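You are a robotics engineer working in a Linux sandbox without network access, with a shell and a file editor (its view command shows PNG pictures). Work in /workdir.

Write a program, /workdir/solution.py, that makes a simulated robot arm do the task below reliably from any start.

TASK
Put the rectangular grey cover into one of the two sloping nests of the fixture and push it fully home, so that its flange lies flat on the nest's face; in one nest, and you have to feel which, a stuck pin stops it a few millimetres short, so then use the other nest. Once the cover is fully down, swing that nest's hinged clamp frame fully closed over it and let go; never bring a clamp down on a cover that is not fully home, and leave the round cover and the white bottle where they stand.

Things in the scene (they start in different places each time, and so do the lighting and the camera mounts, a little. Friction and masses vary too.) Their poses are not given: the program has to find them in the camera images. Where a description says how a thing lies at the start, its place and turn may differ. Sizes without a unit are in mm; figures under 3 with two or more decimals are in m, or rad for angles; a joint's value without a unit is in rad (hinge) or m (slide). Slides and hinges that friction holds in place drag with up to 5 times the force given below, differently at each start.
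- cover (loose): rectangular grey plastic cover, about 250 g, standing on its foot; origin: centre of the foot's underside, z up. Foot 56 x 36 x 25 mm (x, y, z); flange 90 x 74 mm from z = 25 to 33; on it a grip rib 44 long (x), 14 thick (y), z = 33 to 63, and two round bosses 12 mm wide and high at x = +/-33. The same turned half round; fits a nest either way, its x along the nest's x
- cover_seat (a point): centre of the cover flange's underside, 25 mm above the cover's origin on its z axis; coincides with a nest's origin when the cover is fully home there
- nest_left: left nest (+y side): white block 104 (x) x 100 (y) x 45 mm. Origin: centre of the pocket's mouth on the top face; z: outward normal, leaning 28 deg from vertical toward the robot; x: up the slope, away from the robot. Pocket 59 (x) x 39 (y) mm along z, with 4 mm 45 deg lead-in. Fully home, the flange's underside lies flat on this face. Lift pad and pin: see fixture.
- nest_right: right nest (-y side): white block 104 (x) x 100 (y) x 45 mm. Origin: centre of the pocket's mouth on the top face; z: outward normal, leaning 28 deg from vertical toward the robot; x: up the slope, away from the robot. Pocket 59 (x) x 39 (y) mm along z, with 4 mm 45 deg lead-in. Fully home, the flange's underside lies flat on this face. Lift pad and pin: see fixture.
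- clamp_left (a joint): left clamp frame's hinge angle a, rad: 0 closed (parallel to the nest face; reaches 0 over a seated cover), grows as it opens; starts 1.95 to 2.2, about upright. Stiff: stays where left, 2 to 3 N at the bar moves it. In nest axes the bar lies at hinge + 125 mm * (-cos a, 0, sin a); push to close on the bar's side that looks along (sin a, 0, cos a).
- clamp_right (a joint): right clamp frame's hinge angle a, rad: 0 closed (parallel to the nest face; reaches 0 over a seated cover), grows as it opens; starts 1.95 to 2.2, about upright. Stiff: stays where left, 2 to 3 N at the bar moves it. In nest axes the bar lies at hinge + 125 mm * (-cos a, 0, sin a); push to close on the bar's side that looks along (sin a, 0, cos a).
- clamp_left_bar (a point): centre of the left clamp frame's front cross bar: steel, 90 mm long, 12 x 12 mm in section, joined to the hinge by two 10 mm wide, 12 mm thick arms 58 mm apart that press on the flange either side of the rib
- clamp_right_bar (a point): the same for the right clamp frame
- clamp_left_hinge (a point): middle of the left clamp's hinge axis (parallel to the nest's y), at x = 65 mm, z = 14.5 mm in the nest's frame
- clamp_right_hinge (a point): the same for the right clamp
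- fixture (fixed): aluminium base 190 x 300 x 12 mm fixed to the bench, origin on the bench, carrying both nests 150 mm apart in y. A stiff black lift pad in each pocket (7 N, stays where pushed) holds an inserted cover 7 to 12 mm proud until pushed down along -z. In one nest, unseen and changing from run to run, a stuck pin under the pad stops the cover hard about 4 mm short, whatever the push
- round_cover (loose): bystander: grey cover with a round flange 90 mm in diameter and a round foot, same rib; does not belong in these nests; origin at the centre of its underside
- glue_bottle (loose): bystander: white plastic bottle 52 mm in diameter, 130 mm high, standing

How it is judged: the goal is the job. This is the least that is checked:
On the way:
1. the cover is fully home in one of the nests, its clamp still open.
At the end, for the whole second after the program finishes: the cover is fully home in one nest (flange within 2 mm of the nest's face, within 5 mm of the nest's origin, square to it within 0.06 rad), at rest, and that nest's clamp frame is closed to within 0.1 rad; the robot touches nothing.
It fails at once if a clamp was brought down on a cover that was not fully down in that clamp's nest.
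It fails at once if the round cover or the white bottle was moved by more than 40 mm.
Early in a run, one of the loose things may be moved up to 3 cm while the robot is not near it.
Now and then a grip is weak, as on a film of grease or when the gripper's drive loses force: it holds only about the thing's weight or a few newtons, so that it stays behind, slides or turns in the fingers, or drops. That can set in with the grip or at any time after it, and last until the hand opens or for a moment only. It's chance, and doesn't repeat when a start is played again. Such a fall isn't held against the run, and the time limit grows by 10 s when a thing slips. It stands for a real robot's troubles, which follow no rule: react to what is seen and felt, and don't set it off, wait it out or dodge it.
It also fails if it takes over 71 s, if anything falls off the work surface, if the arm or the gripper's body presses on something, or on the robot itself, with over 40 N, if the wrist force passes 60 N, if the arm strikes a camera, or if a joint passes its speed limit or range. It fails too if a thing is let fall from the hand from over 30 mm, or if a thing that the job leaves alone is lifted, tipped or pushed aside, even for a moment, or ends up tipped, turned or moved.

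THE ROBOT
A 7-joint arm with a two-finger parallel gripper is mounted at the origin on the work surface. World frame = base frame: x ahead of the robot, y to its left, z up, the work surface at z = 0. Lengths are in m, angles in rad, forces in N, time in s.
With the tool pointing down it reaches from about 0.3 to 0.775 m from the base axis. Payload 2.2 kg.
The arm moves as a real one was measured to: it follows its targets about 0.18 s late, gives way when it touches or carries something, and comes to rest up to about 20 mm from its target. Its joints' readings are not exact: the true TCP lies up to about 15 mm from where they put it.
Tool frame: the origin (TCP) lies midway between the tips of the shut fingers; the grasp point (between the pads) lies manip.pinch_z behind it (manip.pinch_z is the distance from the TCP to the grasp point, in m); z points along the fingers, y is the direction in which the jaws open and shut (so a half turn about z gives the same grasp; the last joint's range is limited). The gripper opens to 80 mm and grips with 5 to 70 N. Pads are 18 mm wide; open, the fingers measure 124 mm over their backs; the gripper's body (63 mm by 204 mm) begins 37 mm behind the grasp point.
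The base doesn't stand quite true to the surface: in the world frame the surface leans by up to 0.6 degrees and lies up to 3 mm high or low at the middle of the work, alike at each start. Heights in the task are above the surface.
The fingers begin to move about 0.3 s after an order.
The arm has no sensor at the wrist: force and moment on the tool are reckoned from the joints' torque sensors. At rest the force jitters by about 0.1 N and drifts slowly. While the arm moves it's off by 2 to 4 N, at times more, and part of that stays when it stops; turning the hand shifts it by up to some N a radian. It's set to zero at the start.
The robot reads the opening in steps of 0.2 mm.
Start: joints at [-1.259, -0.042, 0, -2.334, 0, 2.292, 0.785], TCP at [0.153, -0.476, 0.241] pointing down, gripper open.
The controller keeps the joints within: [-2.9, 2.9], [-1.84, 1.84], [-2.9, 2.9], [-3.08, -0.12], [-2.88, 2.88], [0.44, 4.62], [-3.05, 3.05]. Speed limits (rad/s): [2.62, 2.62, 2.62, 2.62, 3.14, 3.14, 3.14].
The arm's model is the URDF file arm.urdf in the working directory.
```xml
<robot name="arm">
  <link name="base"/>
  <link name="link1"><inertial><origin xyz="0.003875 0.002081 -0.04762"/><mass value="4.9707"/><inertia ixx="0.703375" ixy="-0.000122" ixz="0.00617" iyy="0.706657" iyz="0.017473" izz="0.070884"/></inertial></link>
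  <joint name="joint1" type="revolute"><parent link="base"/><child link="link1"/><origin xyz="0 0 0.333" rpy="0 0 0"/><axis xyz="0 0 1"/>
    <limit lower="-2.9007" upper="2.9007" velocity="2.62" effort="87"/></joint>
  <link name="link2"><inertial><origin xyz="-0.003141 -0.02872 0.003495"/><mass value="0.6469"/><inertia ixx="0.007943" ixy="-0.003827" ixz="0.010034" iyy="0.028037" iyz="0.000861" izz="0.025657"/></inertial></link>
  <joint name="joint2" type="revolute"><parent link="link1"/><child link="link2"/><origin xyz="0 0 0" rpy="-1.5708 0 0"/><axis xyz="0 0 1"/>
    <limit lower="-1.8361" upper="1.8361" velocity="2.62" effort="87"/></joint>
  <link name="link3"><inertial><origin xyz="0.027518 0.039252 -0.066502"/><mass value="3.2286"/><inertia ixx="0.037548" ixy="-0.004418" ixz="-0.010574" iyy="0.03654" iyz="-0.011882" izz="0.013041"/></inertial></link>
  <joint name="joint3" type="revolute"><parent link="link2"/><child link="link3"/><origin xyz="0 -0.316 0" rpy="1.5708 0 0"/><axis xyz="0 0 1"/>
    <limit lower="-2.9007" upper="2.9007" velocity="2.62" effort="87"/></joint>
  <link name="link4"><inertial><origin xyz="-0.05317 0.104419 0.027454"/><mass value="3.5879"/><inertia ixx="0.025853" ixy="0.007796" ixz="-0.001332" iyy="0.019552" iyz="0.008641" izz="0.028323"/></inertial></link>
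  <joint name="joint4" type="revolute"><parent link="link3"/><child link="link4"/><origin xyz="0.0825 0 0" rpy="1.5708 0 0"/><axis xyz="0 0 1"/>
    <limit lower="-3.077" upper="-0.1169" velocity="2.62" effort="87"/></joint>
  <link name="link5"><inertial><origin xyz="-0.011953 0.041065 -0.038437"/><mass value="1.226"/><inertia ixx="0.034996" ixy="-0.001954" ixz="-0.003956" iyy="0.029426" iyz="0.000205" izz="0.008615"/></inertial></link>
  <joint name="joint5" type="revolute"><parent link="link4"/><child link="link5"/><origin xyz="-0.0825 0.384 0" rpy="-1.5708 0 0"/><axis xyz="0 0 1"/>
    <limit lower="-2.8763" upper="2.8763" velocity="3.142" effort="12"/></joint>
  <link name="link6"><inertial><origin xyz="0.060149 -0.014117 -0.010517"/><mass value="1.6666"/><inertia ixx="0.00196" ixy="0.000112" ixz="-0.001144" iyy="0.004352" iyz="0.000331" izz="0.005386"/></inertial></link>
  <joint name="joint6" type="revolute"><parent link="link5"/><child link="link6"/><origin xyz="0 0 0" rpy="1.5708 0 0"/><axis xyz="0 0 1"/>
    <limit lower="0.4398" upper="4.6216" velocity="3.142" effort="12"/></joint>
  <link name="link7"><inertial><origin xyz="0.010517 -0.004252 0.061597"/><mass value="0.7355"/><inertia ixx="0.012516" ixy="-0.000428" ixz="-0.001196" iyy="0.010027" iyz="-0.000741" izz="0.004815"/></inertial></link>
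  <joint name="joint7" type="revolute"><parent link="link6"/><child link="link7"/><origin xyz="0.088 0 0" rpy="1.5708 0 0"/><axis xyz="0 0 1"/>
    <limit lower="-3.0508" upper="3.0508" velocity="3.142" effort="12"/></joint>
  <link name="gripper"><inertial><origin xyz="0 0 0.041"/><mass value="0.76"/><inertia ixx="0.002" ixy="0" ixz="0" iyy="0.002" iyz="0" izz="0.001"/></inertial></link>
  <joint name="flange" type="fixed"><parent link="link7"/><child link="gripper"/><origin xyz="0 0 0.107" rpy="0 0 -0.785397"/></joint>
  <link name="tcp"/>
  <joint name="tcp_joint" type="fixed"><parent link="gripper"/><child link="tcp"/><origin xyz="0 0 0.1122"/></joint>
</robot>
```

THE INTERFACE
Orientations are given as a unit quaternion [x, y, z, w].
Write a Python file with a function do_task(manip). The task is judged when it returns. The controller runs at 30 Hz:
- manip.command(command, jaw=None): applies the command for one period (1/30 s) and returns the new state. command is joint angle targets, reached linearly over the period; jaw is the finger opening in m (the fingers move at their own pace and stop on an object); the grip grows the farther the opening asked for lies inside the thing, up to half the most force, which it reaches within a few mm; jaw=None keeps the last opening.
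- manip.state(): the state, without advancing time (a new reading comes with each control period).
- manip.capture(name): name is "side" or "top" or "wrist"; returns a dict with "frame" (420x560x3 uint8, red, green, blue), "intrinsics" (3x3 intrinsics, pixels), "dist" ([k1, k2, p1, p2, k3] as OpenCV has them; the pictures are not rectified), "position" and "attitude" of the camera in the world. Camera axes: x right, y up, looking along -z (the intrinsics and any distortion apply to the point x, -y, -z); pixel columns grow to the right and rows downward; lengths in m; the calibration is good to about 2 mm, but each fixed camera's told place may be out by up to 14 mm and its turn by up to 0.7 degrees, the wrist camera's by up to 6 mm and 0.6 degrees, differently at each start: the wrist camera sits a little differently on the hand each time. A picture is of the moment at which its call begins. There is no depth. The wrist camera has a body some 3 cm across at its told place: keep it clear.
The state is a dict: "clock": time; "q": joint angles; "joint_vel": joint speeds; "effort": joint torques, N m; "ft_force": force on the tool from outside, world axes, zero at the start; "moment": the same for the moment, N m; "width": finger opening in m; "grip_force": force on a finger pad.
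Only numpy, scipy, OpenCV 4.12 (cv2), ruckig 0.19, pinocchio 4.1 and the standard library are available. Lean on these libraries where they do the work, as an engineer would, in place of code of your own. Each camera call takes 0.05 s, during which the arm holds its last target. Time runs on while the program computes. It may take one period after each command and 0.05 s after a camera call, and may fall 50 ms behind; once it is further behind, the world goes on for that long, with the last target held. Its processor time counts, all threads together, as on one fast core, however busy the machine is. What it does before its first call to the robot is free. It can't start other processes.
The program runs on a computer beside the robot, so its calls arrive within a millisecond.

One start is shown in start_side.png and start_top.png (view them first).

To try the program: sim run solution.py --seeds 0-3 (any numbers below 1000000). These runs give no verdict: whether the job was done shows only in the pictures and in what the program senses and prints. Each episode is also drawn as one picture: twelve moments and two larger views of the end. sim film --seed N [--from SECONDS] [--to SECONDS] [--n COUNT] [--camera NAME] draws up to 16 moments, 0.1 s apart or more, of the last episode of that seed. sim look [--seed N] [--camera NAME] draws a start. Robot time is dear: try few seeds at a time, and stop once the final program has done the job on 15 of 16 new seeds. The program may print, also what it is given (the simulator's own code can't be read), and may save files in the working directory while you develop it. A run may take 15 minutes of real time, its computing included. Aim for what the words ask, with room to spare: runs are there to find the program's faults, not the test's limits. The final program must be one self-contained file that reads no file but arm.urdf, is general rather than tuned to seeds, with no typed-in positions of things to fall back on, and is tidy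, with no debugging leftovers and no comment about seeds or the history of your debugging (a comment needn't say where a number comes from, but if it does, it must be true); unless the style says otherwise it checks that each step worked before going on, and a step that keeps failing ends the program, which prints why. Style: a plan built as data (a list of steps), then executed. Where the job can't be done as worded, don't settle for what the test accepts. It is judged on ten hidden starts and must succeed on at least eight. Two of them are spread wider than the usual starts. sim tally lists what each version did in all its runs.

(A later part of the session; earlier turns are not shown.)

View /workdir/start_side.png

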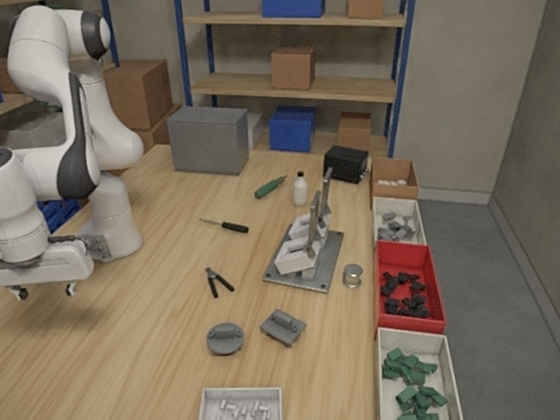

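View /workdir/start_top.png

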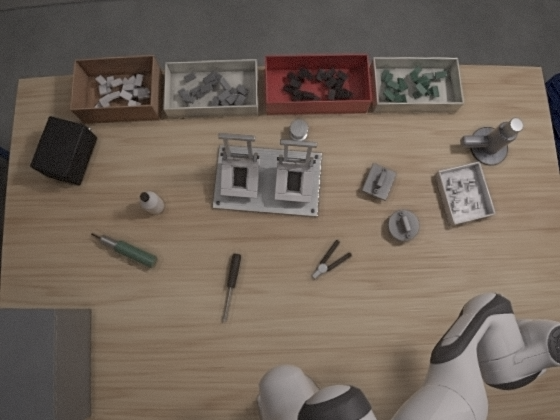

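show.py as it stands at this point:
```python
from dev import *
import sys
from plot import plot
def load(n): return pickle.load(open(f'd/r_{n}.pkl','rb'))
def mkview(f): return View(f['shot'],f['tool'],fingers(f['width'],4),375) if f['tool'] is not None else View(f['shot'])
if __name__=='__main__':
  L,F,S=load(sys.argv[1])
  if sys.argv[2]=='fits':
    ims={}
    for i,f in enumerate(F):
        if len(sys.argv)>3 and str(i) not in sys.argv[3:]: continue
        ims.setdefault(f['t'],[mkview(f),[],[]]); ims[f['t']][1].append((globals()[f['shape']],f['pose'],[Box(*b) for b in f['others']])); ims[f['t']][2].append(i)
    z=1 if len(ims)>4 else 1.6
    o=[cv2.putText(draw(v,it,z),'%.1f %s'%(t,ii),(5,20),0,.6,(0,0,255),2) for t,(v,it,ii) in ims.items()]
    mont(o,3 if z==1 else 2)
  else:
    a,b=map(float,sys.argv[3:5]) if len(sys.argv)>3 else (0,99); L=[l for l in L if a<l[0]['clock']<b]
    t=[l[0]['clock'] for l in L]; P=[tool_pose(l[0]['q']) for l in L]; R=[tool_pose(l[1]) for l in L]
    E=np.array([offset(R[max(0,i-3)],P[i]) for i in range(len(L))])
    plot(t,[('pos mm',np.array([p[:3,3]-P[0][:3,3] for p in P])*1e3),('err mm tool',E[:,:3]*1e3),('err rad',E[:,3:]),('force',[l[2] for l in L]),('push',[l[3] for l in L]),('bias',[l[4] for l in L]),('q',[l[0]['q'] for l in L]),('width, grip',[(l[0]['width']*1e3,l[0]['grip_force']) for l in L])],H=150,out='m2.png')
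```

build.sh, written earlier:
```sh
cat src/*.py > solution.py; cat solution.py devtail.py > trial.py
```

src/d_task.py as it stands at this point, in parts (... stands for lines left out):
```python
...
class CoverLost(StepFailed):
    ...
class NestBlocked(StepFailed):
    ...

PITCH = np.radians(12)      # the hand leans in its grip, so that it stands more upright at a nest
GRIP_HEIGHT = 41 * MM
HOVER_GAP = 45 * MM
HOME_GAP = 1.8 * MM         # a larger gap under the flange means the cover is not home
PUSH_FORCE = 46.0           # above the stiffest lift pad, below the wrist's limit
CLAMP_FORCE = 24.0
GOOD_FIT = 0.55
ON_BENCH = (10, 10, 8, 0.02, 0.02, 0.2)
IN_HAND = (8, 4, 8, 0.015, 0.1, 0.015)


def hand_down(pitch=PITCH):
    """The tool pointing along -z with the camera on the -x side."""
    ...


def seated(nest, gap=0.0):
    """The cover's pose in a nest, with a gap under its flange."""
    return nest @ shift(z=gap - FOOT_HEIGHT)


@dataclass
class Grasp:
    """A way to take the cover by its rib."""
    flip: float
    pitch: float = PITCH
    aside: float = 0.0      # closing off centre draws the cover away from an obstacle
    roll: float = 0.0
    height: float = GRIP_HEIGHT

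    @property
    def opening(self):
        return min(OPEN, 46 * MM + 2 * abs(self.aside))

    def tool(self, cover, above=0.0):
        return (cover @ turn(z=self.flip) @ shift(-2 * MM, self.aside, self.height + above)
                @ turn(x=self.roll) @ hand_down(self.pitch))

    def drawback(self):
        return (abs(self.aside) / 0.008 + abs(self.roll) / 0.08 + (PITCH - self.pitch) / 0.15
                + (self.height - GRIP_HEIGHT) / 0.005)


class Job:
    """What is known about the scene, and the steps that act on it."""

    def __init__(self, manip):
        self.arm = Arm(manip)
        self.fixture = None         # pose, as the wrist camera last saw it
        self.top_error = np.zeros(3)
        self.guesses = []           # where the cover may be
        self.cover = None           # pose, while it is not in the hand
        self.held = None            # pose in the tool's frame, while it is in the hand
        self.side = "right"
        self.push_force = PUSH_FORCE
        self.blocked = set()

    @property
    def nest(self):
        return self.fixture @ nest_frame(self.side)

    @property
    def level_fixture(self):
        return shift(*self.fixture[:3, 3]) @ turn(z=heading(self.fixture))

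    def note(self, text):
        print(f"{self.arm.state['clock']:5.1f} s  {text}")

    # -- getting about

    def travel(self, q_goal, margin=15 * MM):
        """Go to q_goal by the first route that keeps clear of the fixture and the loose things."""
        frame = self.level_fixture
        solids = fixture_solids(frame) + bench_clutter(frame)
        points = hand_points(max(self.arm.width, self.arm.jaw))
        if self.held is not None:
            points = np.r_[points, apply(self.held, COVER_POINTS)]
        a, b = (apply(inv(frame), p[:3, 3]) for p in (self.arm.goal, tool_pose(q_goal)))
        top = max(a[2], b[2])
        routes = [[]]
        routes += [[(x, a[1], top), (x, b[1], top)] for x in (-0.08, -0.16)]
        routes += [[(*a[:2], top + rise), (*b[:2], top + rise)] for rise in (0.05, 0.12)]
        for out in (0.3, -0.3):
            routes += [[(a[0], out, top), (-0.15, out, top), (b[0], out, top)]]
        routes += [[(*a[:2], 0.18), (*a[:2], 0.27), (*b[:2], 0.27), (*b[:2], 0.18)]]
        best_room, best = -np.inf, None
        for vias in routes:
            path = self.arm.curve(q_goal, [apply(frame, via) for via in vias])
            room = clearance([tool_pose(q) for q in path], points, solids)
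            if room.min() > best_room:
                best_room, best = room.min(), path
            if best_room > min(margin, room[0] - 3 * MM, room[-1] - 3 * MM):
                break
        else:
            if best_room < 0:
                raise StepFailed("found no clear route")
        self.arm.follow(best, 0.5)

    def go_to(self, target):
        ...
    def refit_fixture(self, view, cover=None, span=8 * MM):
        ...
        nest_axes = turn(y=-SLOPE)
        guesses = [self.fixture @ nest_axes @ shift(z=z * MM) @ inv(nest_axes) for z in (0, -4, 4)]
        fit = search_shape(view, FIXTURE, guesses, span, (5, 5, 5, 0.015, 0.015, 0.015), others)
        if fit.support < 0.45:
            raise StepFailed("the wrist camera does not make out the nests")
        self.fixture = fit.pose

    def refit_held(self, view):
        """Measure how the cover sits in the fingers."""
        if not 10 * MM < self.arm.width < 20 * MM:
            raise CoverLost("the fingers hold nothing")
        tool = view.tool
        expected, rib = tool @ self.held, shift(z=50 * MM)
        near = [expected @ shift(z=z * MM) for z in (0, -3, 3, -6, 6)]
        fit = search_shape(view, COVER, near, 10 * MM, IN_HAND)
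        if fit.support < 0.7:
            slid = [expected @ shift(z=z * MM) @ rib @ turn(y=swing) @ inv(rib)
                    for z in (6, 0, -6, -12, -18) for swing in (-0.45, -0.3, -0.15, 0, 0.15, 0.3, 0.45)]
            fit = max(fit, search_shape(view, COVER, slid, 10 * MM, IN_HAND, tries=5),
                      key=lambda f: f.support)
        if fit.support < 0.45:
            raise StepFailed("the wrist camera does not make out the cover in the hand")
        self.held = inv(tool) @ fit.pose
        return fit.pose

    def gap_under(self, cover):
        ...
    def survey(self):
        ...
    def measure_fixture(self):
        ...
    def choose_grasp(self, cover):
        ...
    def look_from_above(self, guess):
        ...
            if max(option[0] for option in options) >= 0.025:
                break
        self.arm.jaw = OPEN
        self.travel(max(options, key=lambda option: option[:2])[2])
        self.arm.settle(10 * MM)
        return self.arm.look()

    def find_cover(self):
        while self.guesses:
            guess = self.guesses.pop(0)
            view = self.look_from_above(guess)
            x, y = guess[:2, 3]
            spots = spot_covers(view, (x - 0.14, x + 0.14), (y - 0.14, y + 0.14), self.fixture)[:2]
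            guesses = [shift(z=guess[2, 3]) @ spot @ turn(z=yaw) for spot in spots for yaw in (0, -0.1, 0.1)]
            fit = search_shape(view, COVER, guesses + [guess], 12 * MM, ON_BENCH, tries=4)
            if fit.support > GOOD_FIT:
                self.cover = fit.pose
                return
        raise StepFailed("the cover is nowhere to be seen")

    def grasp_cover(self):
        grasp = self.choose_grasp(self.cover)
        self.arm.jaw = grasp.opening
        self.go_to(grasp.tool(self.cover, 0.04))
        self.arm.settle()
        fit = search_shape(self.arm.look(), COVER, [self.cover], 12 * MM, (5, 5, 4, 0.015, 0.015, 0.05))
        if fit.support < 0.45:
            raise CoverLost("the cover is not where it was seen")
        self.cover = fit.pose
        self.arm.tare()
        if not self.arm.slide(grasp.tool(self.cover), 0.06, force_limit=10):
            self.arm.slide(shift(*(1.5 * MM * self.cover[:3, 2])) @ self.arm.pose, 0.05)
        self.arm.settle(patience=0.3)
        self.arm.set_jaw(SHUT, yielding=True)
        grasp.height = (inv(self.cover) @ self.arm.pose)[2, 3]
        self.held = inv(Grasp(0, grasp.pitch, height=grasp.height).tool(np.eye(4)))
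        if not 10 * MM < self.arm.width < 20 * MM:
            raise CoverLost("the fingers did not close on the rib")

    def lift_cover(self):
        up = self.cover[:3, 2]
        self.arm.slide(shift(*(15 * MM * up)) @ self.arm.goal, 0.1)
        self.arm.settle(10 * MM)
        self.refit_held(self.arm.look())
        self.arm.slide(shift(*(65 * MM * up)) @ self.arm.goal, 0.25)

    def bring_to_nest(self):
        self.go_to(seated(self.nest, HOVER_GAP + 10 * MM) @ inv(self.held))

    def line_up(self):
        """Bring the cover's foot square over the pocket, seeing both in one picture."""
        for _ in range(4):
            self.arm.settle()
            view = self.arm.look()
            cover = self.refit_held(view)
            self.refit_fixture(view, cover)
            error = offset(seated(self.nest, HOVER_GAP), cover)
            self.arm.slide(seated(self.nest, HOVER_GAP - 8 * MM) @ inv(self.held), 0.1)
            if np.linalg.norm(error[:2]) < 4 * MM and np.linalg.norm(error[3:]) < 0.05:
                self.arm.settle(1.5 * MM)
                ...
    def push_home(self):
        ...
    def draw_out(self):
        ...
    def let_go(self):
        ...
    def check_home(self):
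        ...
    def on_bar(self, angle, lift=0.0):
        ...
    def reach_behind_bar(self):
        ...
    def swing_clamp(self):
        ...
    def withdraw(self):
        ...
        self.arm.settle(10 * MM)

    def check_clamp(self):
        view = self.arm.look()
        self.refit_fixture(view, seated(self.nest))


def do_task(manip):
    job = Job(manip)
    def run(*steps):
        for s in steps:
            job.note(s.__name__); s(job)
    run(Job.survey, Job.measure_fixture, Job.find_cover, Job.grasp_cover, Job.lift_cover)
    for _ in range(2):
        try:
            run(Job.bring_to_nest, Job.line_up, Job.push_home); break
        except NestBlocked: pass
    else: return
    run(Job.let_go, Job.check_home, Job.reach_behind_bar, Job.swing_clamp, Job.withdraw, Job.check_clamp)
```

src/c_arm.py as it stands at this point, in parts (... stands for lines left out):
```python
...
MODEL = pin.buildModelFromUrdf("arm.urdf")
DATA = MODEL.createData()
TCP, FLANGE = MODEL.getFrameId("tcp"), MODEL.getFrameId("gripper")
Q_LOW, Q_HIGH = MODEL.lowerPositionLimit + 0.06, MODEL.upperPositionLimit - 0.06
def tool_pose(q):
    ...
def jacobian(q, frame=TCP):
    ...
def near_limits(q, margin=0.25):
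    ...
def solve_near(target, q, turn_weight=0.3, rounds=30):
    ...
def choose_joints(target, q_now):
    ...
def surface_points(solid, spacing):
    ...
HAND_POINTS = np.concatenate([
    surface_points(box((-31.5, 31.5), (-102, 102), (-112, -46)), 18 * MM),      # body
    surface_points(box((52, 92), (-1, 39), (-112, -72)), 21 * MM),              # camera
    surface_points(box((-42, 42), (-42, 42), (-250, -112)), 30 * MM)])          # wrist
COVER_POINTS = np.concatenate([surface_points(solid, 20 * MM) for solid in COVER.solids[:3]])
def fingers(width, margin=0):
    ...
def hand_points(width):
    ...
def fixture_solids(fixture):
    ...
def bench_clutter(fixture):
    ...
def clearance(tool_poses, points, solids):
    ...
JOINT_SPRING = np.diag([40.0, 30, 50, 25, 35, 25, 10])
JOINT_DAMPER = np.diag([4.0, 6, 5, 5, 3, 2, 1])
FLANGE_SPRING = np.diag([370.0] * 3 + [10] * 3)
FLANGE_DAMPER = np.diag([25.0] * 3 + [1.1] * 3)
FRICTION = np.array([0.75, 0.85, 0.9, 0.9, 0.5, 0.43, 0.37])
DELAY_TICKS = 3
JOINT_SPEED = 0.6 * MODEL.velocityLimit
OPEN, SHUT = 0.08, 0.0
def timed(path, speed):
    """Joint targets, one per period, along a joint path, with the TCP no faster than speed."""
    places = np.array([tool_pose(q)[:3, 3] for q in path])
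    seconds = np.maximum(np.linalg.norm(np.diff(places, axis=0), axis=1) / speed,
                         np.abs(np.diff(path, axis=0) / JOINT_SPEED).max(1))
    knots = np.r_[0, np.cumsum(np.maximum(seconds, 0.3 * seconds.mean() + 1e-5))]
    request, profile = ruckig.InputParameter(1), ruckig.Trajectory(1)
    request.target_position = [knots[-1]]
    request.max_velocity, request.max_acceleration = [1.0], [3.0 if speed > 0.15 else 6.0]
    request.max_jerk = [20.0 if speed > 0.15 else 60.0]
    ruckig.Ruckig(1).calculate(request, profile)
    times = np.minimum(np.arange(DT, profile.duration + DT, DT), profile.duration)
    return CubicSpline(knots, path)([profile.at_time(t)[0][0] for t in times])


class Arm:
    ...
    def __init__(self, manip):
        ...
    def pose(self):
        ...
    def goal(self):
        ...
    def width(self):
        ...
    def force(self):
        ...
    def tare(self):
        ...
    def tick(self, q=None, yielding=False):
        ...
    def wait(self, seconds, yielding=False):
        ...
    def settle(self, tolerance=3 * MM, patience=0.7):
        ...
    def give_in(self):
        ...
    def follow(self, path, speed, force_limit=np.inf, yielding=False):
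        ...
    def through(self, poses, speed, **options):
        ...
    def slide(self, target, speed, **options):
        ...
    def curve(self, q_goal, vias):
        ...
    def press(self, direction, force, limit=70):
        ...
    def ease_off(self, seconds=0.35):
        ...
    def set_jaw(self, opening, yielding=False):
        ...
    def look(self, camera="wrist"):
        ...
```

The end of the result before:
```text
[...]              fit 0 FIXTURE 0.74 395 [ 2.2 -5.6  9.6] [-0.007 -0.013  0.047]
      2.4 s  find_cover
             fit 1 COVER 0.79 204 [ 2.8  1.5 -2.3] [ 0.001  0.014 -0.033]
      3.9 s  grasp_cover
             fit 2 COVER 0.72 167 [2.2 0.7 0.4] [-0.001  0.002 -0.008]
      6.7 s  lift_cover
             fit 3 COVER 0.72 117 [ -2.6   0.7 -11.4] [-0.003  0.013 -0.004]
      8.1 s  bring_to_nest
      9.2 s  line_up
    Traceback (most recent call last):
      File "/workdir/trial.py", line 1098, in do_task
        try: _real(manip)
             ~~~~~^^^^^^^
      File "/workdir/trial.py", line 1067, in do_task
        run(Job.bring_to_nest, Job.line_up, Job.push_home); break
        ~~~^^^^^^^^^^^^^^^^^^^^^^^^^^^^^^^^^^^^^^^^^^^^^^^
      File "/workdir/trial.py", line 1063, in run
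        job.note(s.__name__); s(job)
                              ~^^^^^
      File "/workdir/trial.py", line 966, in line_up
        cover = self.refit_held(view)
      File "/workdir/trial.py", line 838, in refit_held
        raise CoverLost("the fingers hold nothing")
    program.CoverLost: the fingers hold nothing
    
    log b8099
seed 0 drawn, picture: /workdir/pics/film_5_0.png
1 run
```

```bash
cd /workdir; wc -l src/*; python show.py b8099 fits; python show.py b8099 plot
```

View /workdir/m.png

View /workdir/m2.png

View /workdir/pics/film_5_0.png

```text
   64 src/a_head.py
  359 src/b_vision.py
  289 src/c_arm.py
  358 src/d_task.py
 1070 total
```

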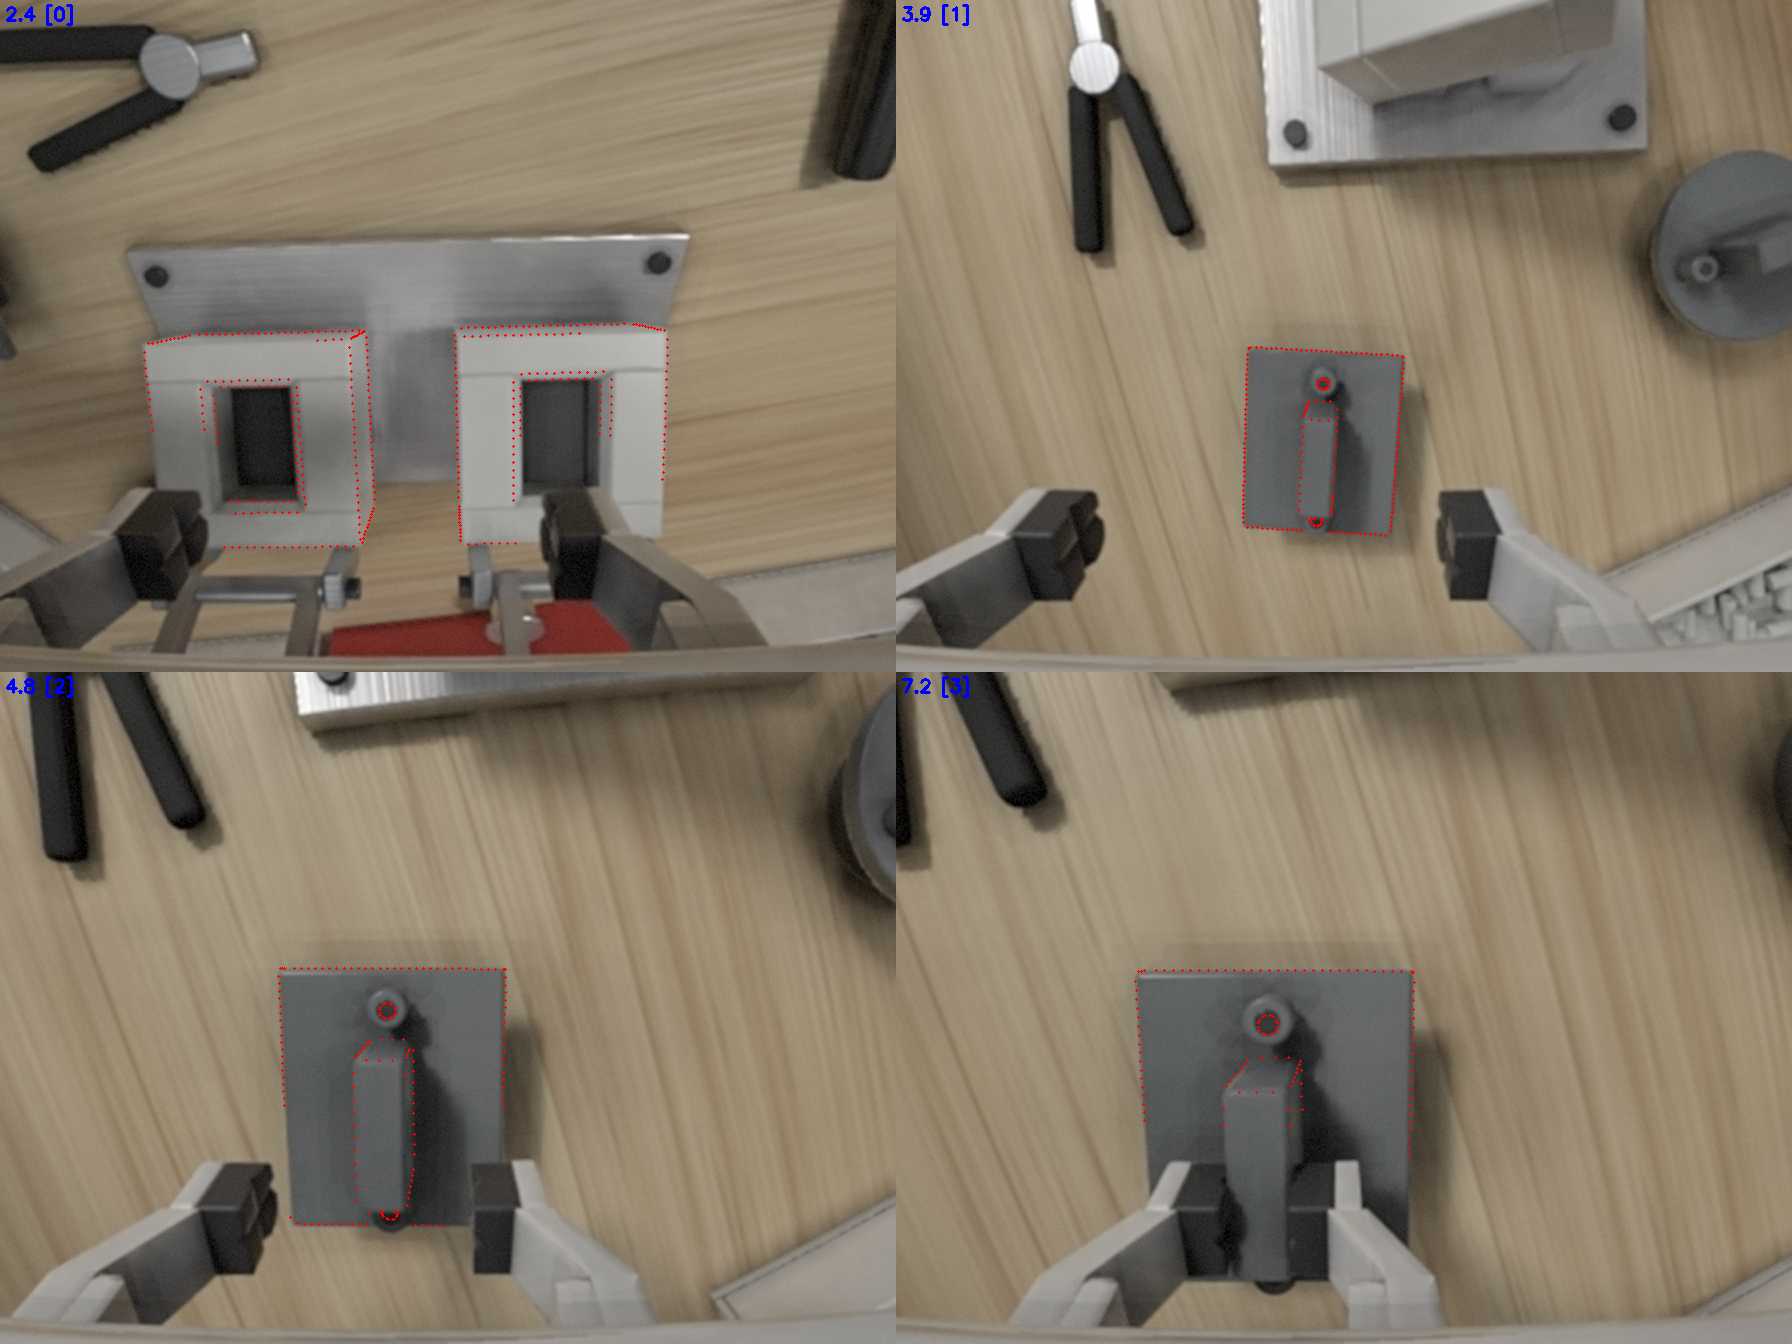

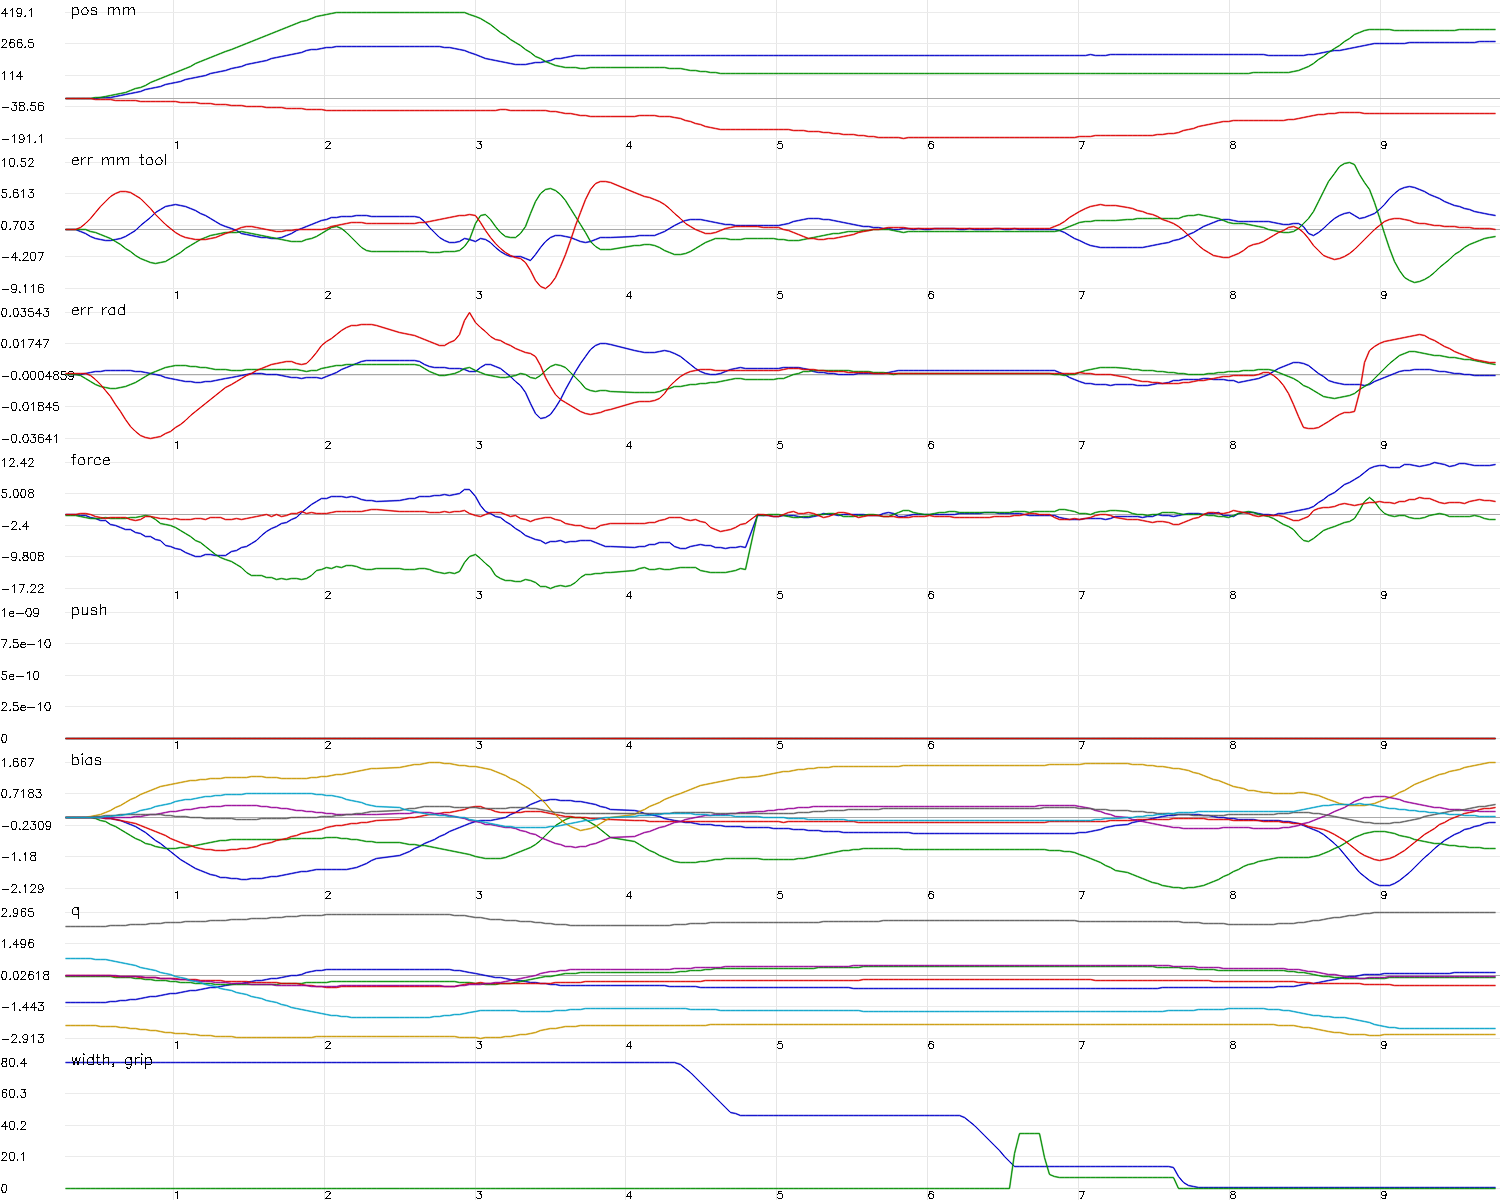

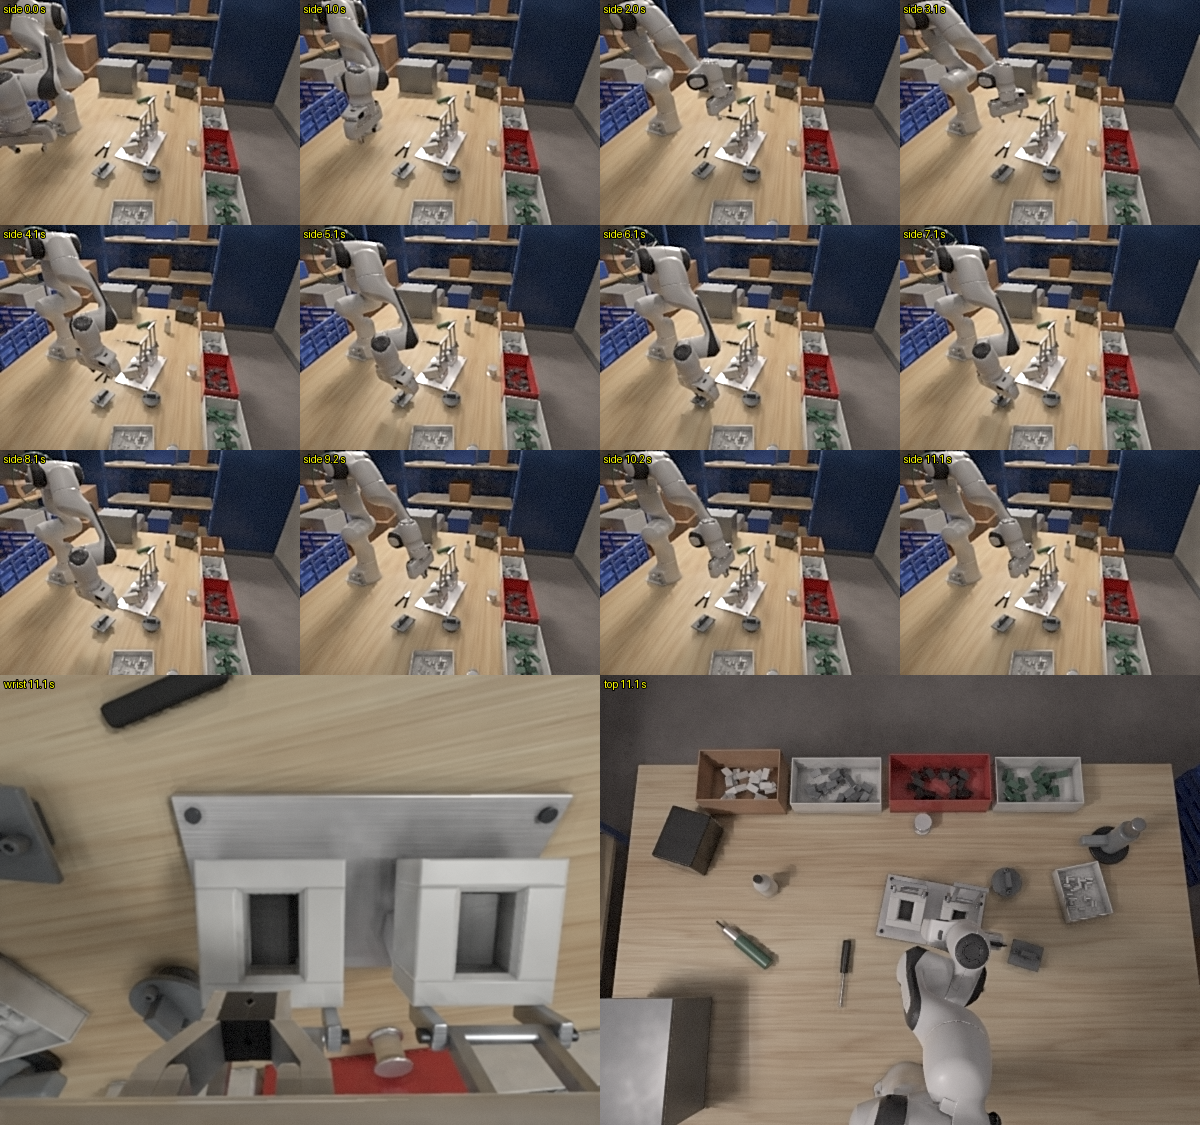

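```bash
cd /workdir; python - <<'E'
s=open('src/d_task.py').read()
i=s.index('    def lift_cover'); j=s.index('    def bring_to_nest')
s=s[:i]+'''    def lift_cover(self):
        """Lift a little, see that the cover came along, then lift it clear."""
        start, grasped, up = self.arm.goal, self.held, self.cover[:3, 2]
        if self.arm.state["grip_force"] < FIRM_GRIP:
            raise CoverLost("the grip is weak")
        self.arm.slide(shift(*(12 * MM * up)) @ start, 0.08)
        self.arm.settle(10 * MM)
        self.refit_held(self.arm.look())
        slip = offset(grasped, self.held)
        if slip[2] < -6 * MM or abs(slip[4]) > 0.12 or self.arm.state["grip_force"] < FIRM_GRIP:
            self.arm.slide(start, 0.06, force_limit=10, yielding=True)
            raise CoverLost("the cover slips in the fingers")
        self.arm.slide(shift(*(78 * MM * up)) @ start, 0.14)
        self.check_width()

'''+s[j:]
s=s.replace('''    def refit_held(self, view):
        """Measure how the cover sits in the fingers."""
        if not 10 * MM < self.arm.width < 20 * MM:
            raise CoverLost("the fingers hold nothing")
''','''    def check_width(self):
        if not 10 * MM < self.arm.width < 20 * MM:
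            raise CoverLost("the fingers do not hold the rib")

    def refit_held(self, view):
        """Measure how the cover sits in the fingers."""
        self.check_width()
''').replace('''        if not 10 * MM < self.arm.width < 20 * MM:
            raise CoverLost("the fingers did not close on the rib")
''','''        self.check_width()
''').replace("GOOD_FIT = 0.55","FIRM_GRIP = 20.0\nGOOD_FIT = 0.55")
s=s.replace('''    def find_cover(self):
''','''    def start_over(self):
        """Empty the hand, back away, and look first where the cover last stood."""
        self.arm.ease_off(0.1)
        self.arm.set_jaw(max(self.arm.jaw, 46 * MM), yielding=True)
        self.held = None
        self.arm.slide(shift(*(45 * MM * self.cover[:3, 2])) @ self.arm.goal, 0.14)
        self.guesses = [self.cover]

    def find_cover(self):
''')
i=s.index('def do_task')
s=s[:i]+'''@dataclass
class Step:
    name: str
    action: object
    retry_from: str = None      # the step to go back to when this one fails; itself by default
    tries: int = 3


PLAN = [
    Step("survey the bench", Job.survey),
    Step("measure the fixture", Job.measure_fixture),
    Step("find the cover", Job.find_cover),
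    Step("grasp the cover", Job.grasp_cover, "find the cover"),
    Step("lift the cover", Job.lift_cover),
    Step("bring it to the nest", Job.bring_to_nest),
    Step("line it up", Job.line_up),
    Step("push it home", Job.push_home, "bring it to the nest", tries=2),
    Step("let go", Job.let_go),
    Step("check that it is home", Job.check_home),
    Step("reach behind the clamp", Job.reach_behind_bar, tries=1),
    Step("swing the clamp shut", Job.swing_clamp),
    Step("withdraw", Job.withdraw),
    Step("check the clamp", Job.check_clamp),
]


def do_task(manip):
    job = Job(manip)
    names = [step.name for step in PLAN]
    failures = dict.fromkeys(names, 0)
    index = 0
    while index < len(PLAN):
        step = PLAN[index]
        job.note(step.name)
        try:
            step.action(job)
            index += 1
        except StepFailed as failure:
            job.note(f"  failed: {failure}")
            failures[step.name] += 1
            if failures[step.name] >= step.tries:
                print(f"Giving up: '{step.name}' keeps failing: {failure}")
                return
            if isinstance(failure, CoverLost):
                job.start_over()
                index = names.index("find the cover")
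            else:
                index = names.index(step.retry_from or step.name)
    job.note("done")
'''
s=s.replace("self.arm.follow(best, 0.5)","self.arm.follow(best, 0.4)")
open('src/d_task.py','w').write(s)
s=open('src/c_arm.py').read()
s=s.replace("[1.0], [3.0 if speed > 0.15 else 6.0]","[1.0], [2.0 if speed > 0.15 else 5.0]").replace("[20.0 if speed > 0.15 else 60.0]","[10.0 if speed > 0.15 else 40.0]")
open('src/c_arm.py','w').write(s)
E
sh build.sh; sim run trial.py --seeds 0-0
```

```text
seed 0: ran (31.72 s, 0.64 s of it while the program computed)
  peaks (forces smoothed over 0.04 s; joint_speed as a share of its limit): {'wrist_N': 43.44, 'joint_speed': 0.83}
  printed:
      0.0 s  survey the bench
      0.0 s  measure the fixture
             fit 0 FIXTURE 0.73 396 [ 2.1 -5.6  9.6] [-0.008 -0.012  0.047]
      2.6 s  find the cover
             fit 1 COVER 0.76 204 [ 3.1 -0.3 -2.5] [ 0.001  0.012 -0.035]
      4.6 s  grasp the cover
             fit 2 COVER 0.75 171 [2.3 0.3 0.9] [-0.003  0.004 -0.001]
      7.7 s  lift the cover
             fit 3 COVER 0.78 113 [-1.2  0.8 -0.3] [-0.004  0.011  0.001]
      9.7 s  bring it to the nest
     11.1 s  line it up
             fit 4 COVER 0.79 112 [-0.2  0.2 -0.1] [0.001 0.004 0.003]
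             fit 5 FIXTURE 0.77 291 [-0.7 -1.7 -1.8] [-0.013 -0.002  0.001]
     13.0 s  push it home
             fit 6 COVER 0.85 113 [-0.   0.   0.7] [-0.001 -0.     0.002]
             fit 7 FIXTURE 0.79 209 [-1.7  0.5 -0.5] [-0.001 -0.005  0.003]
     15.9 s  hard stop in the right nest: gap 1.5 mm (1.2 felt)
     15.9 s  let go
     17.2 s  check that it is home
             fit 8 FIXTURE 0.79 312 [ 1.4 -0.4  0.3] [ 0.003 -0.003 -0.002]
             fit 9 COVER 0.75 162 [-2.3  0.8  3. ] [-0.002  0.009 -0.008]
     17.3 s  after letting go: [-0.0023  0.0008  0.003  -0.0021  0.0092 -0.0082]
     17.3 s  reach behind the clamp
     20.1 s  swing the clamp shut
     28.3 s  clamp stop [ 0.0277  0.0089  0.0362 -0.0849  0.0951  0.0656]
     28.6 s  withdraw
     30.4 s  check the clamp
             fit 10 FIXTURE 0.89 109 [-1.5  0.6  0.4] [ 0.001  0.007 -0.003]
     30.4 s  done
    log b8099
seed 0 drawn, picture: /workdir/pics/film_6_0.png
1 run
```

```bash
cd /workdir; python show.py b8099 fits 4 5 6 7 8 9 10; python show.py b8099 plot 12 31
```

View /workdir/m.png

View /workdir/m2.png

```bash
cd /workdir; sim film --seed 0 --from 19 --to 29 --n 16 --camera side
```

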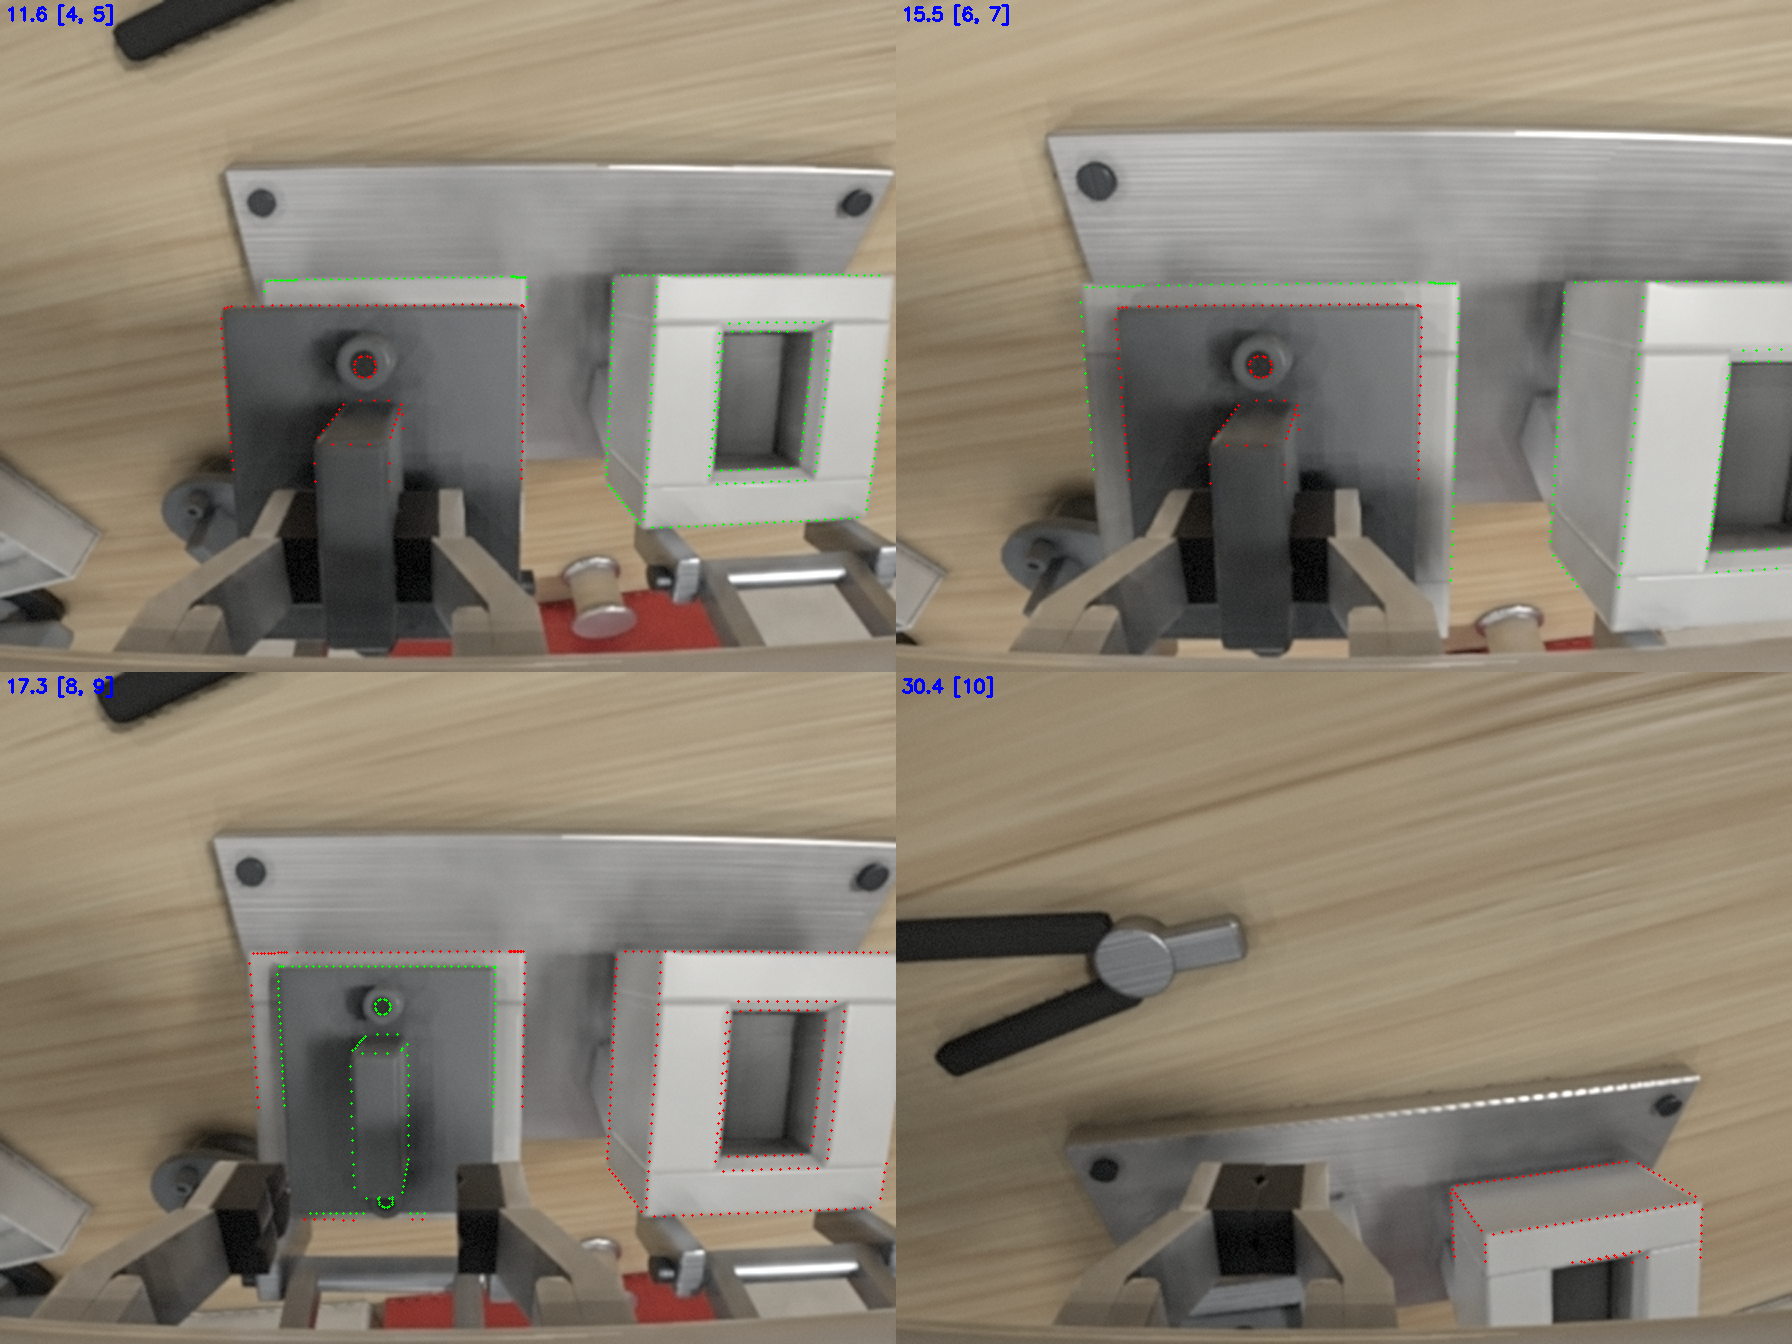

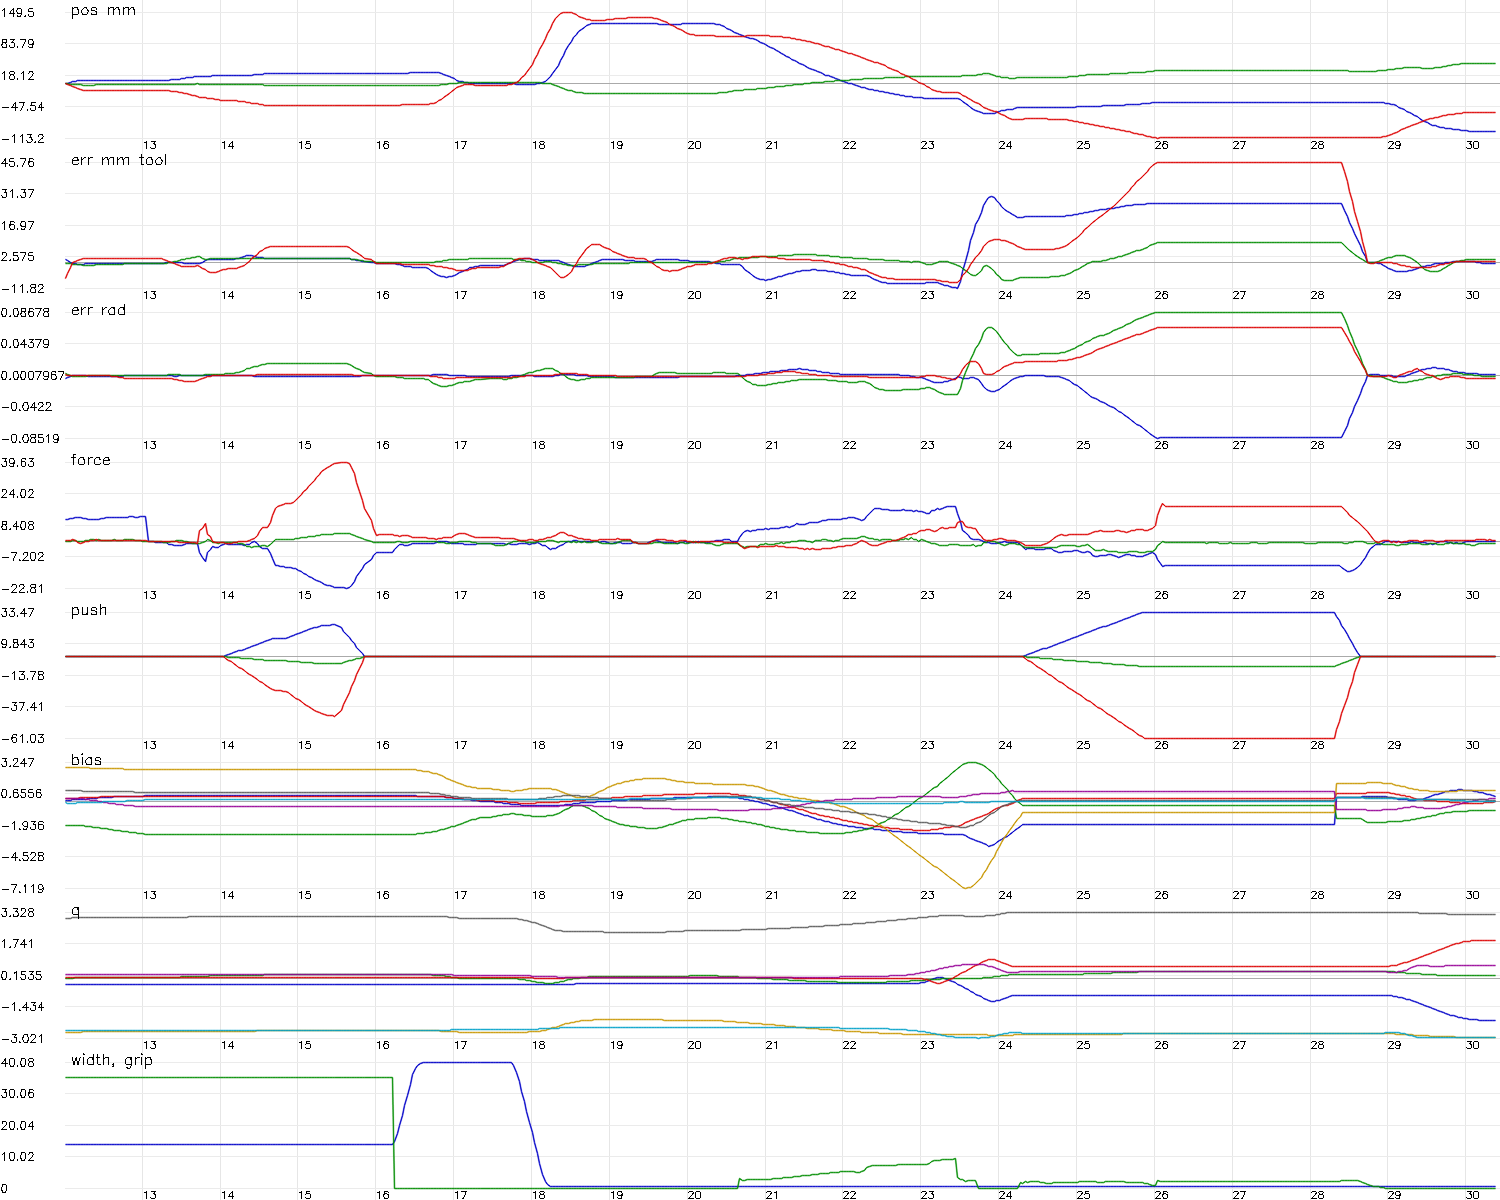

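```text
picture: /workdir/pics/part_0_0.png
```

View /workdir/pics/part_0_0.png

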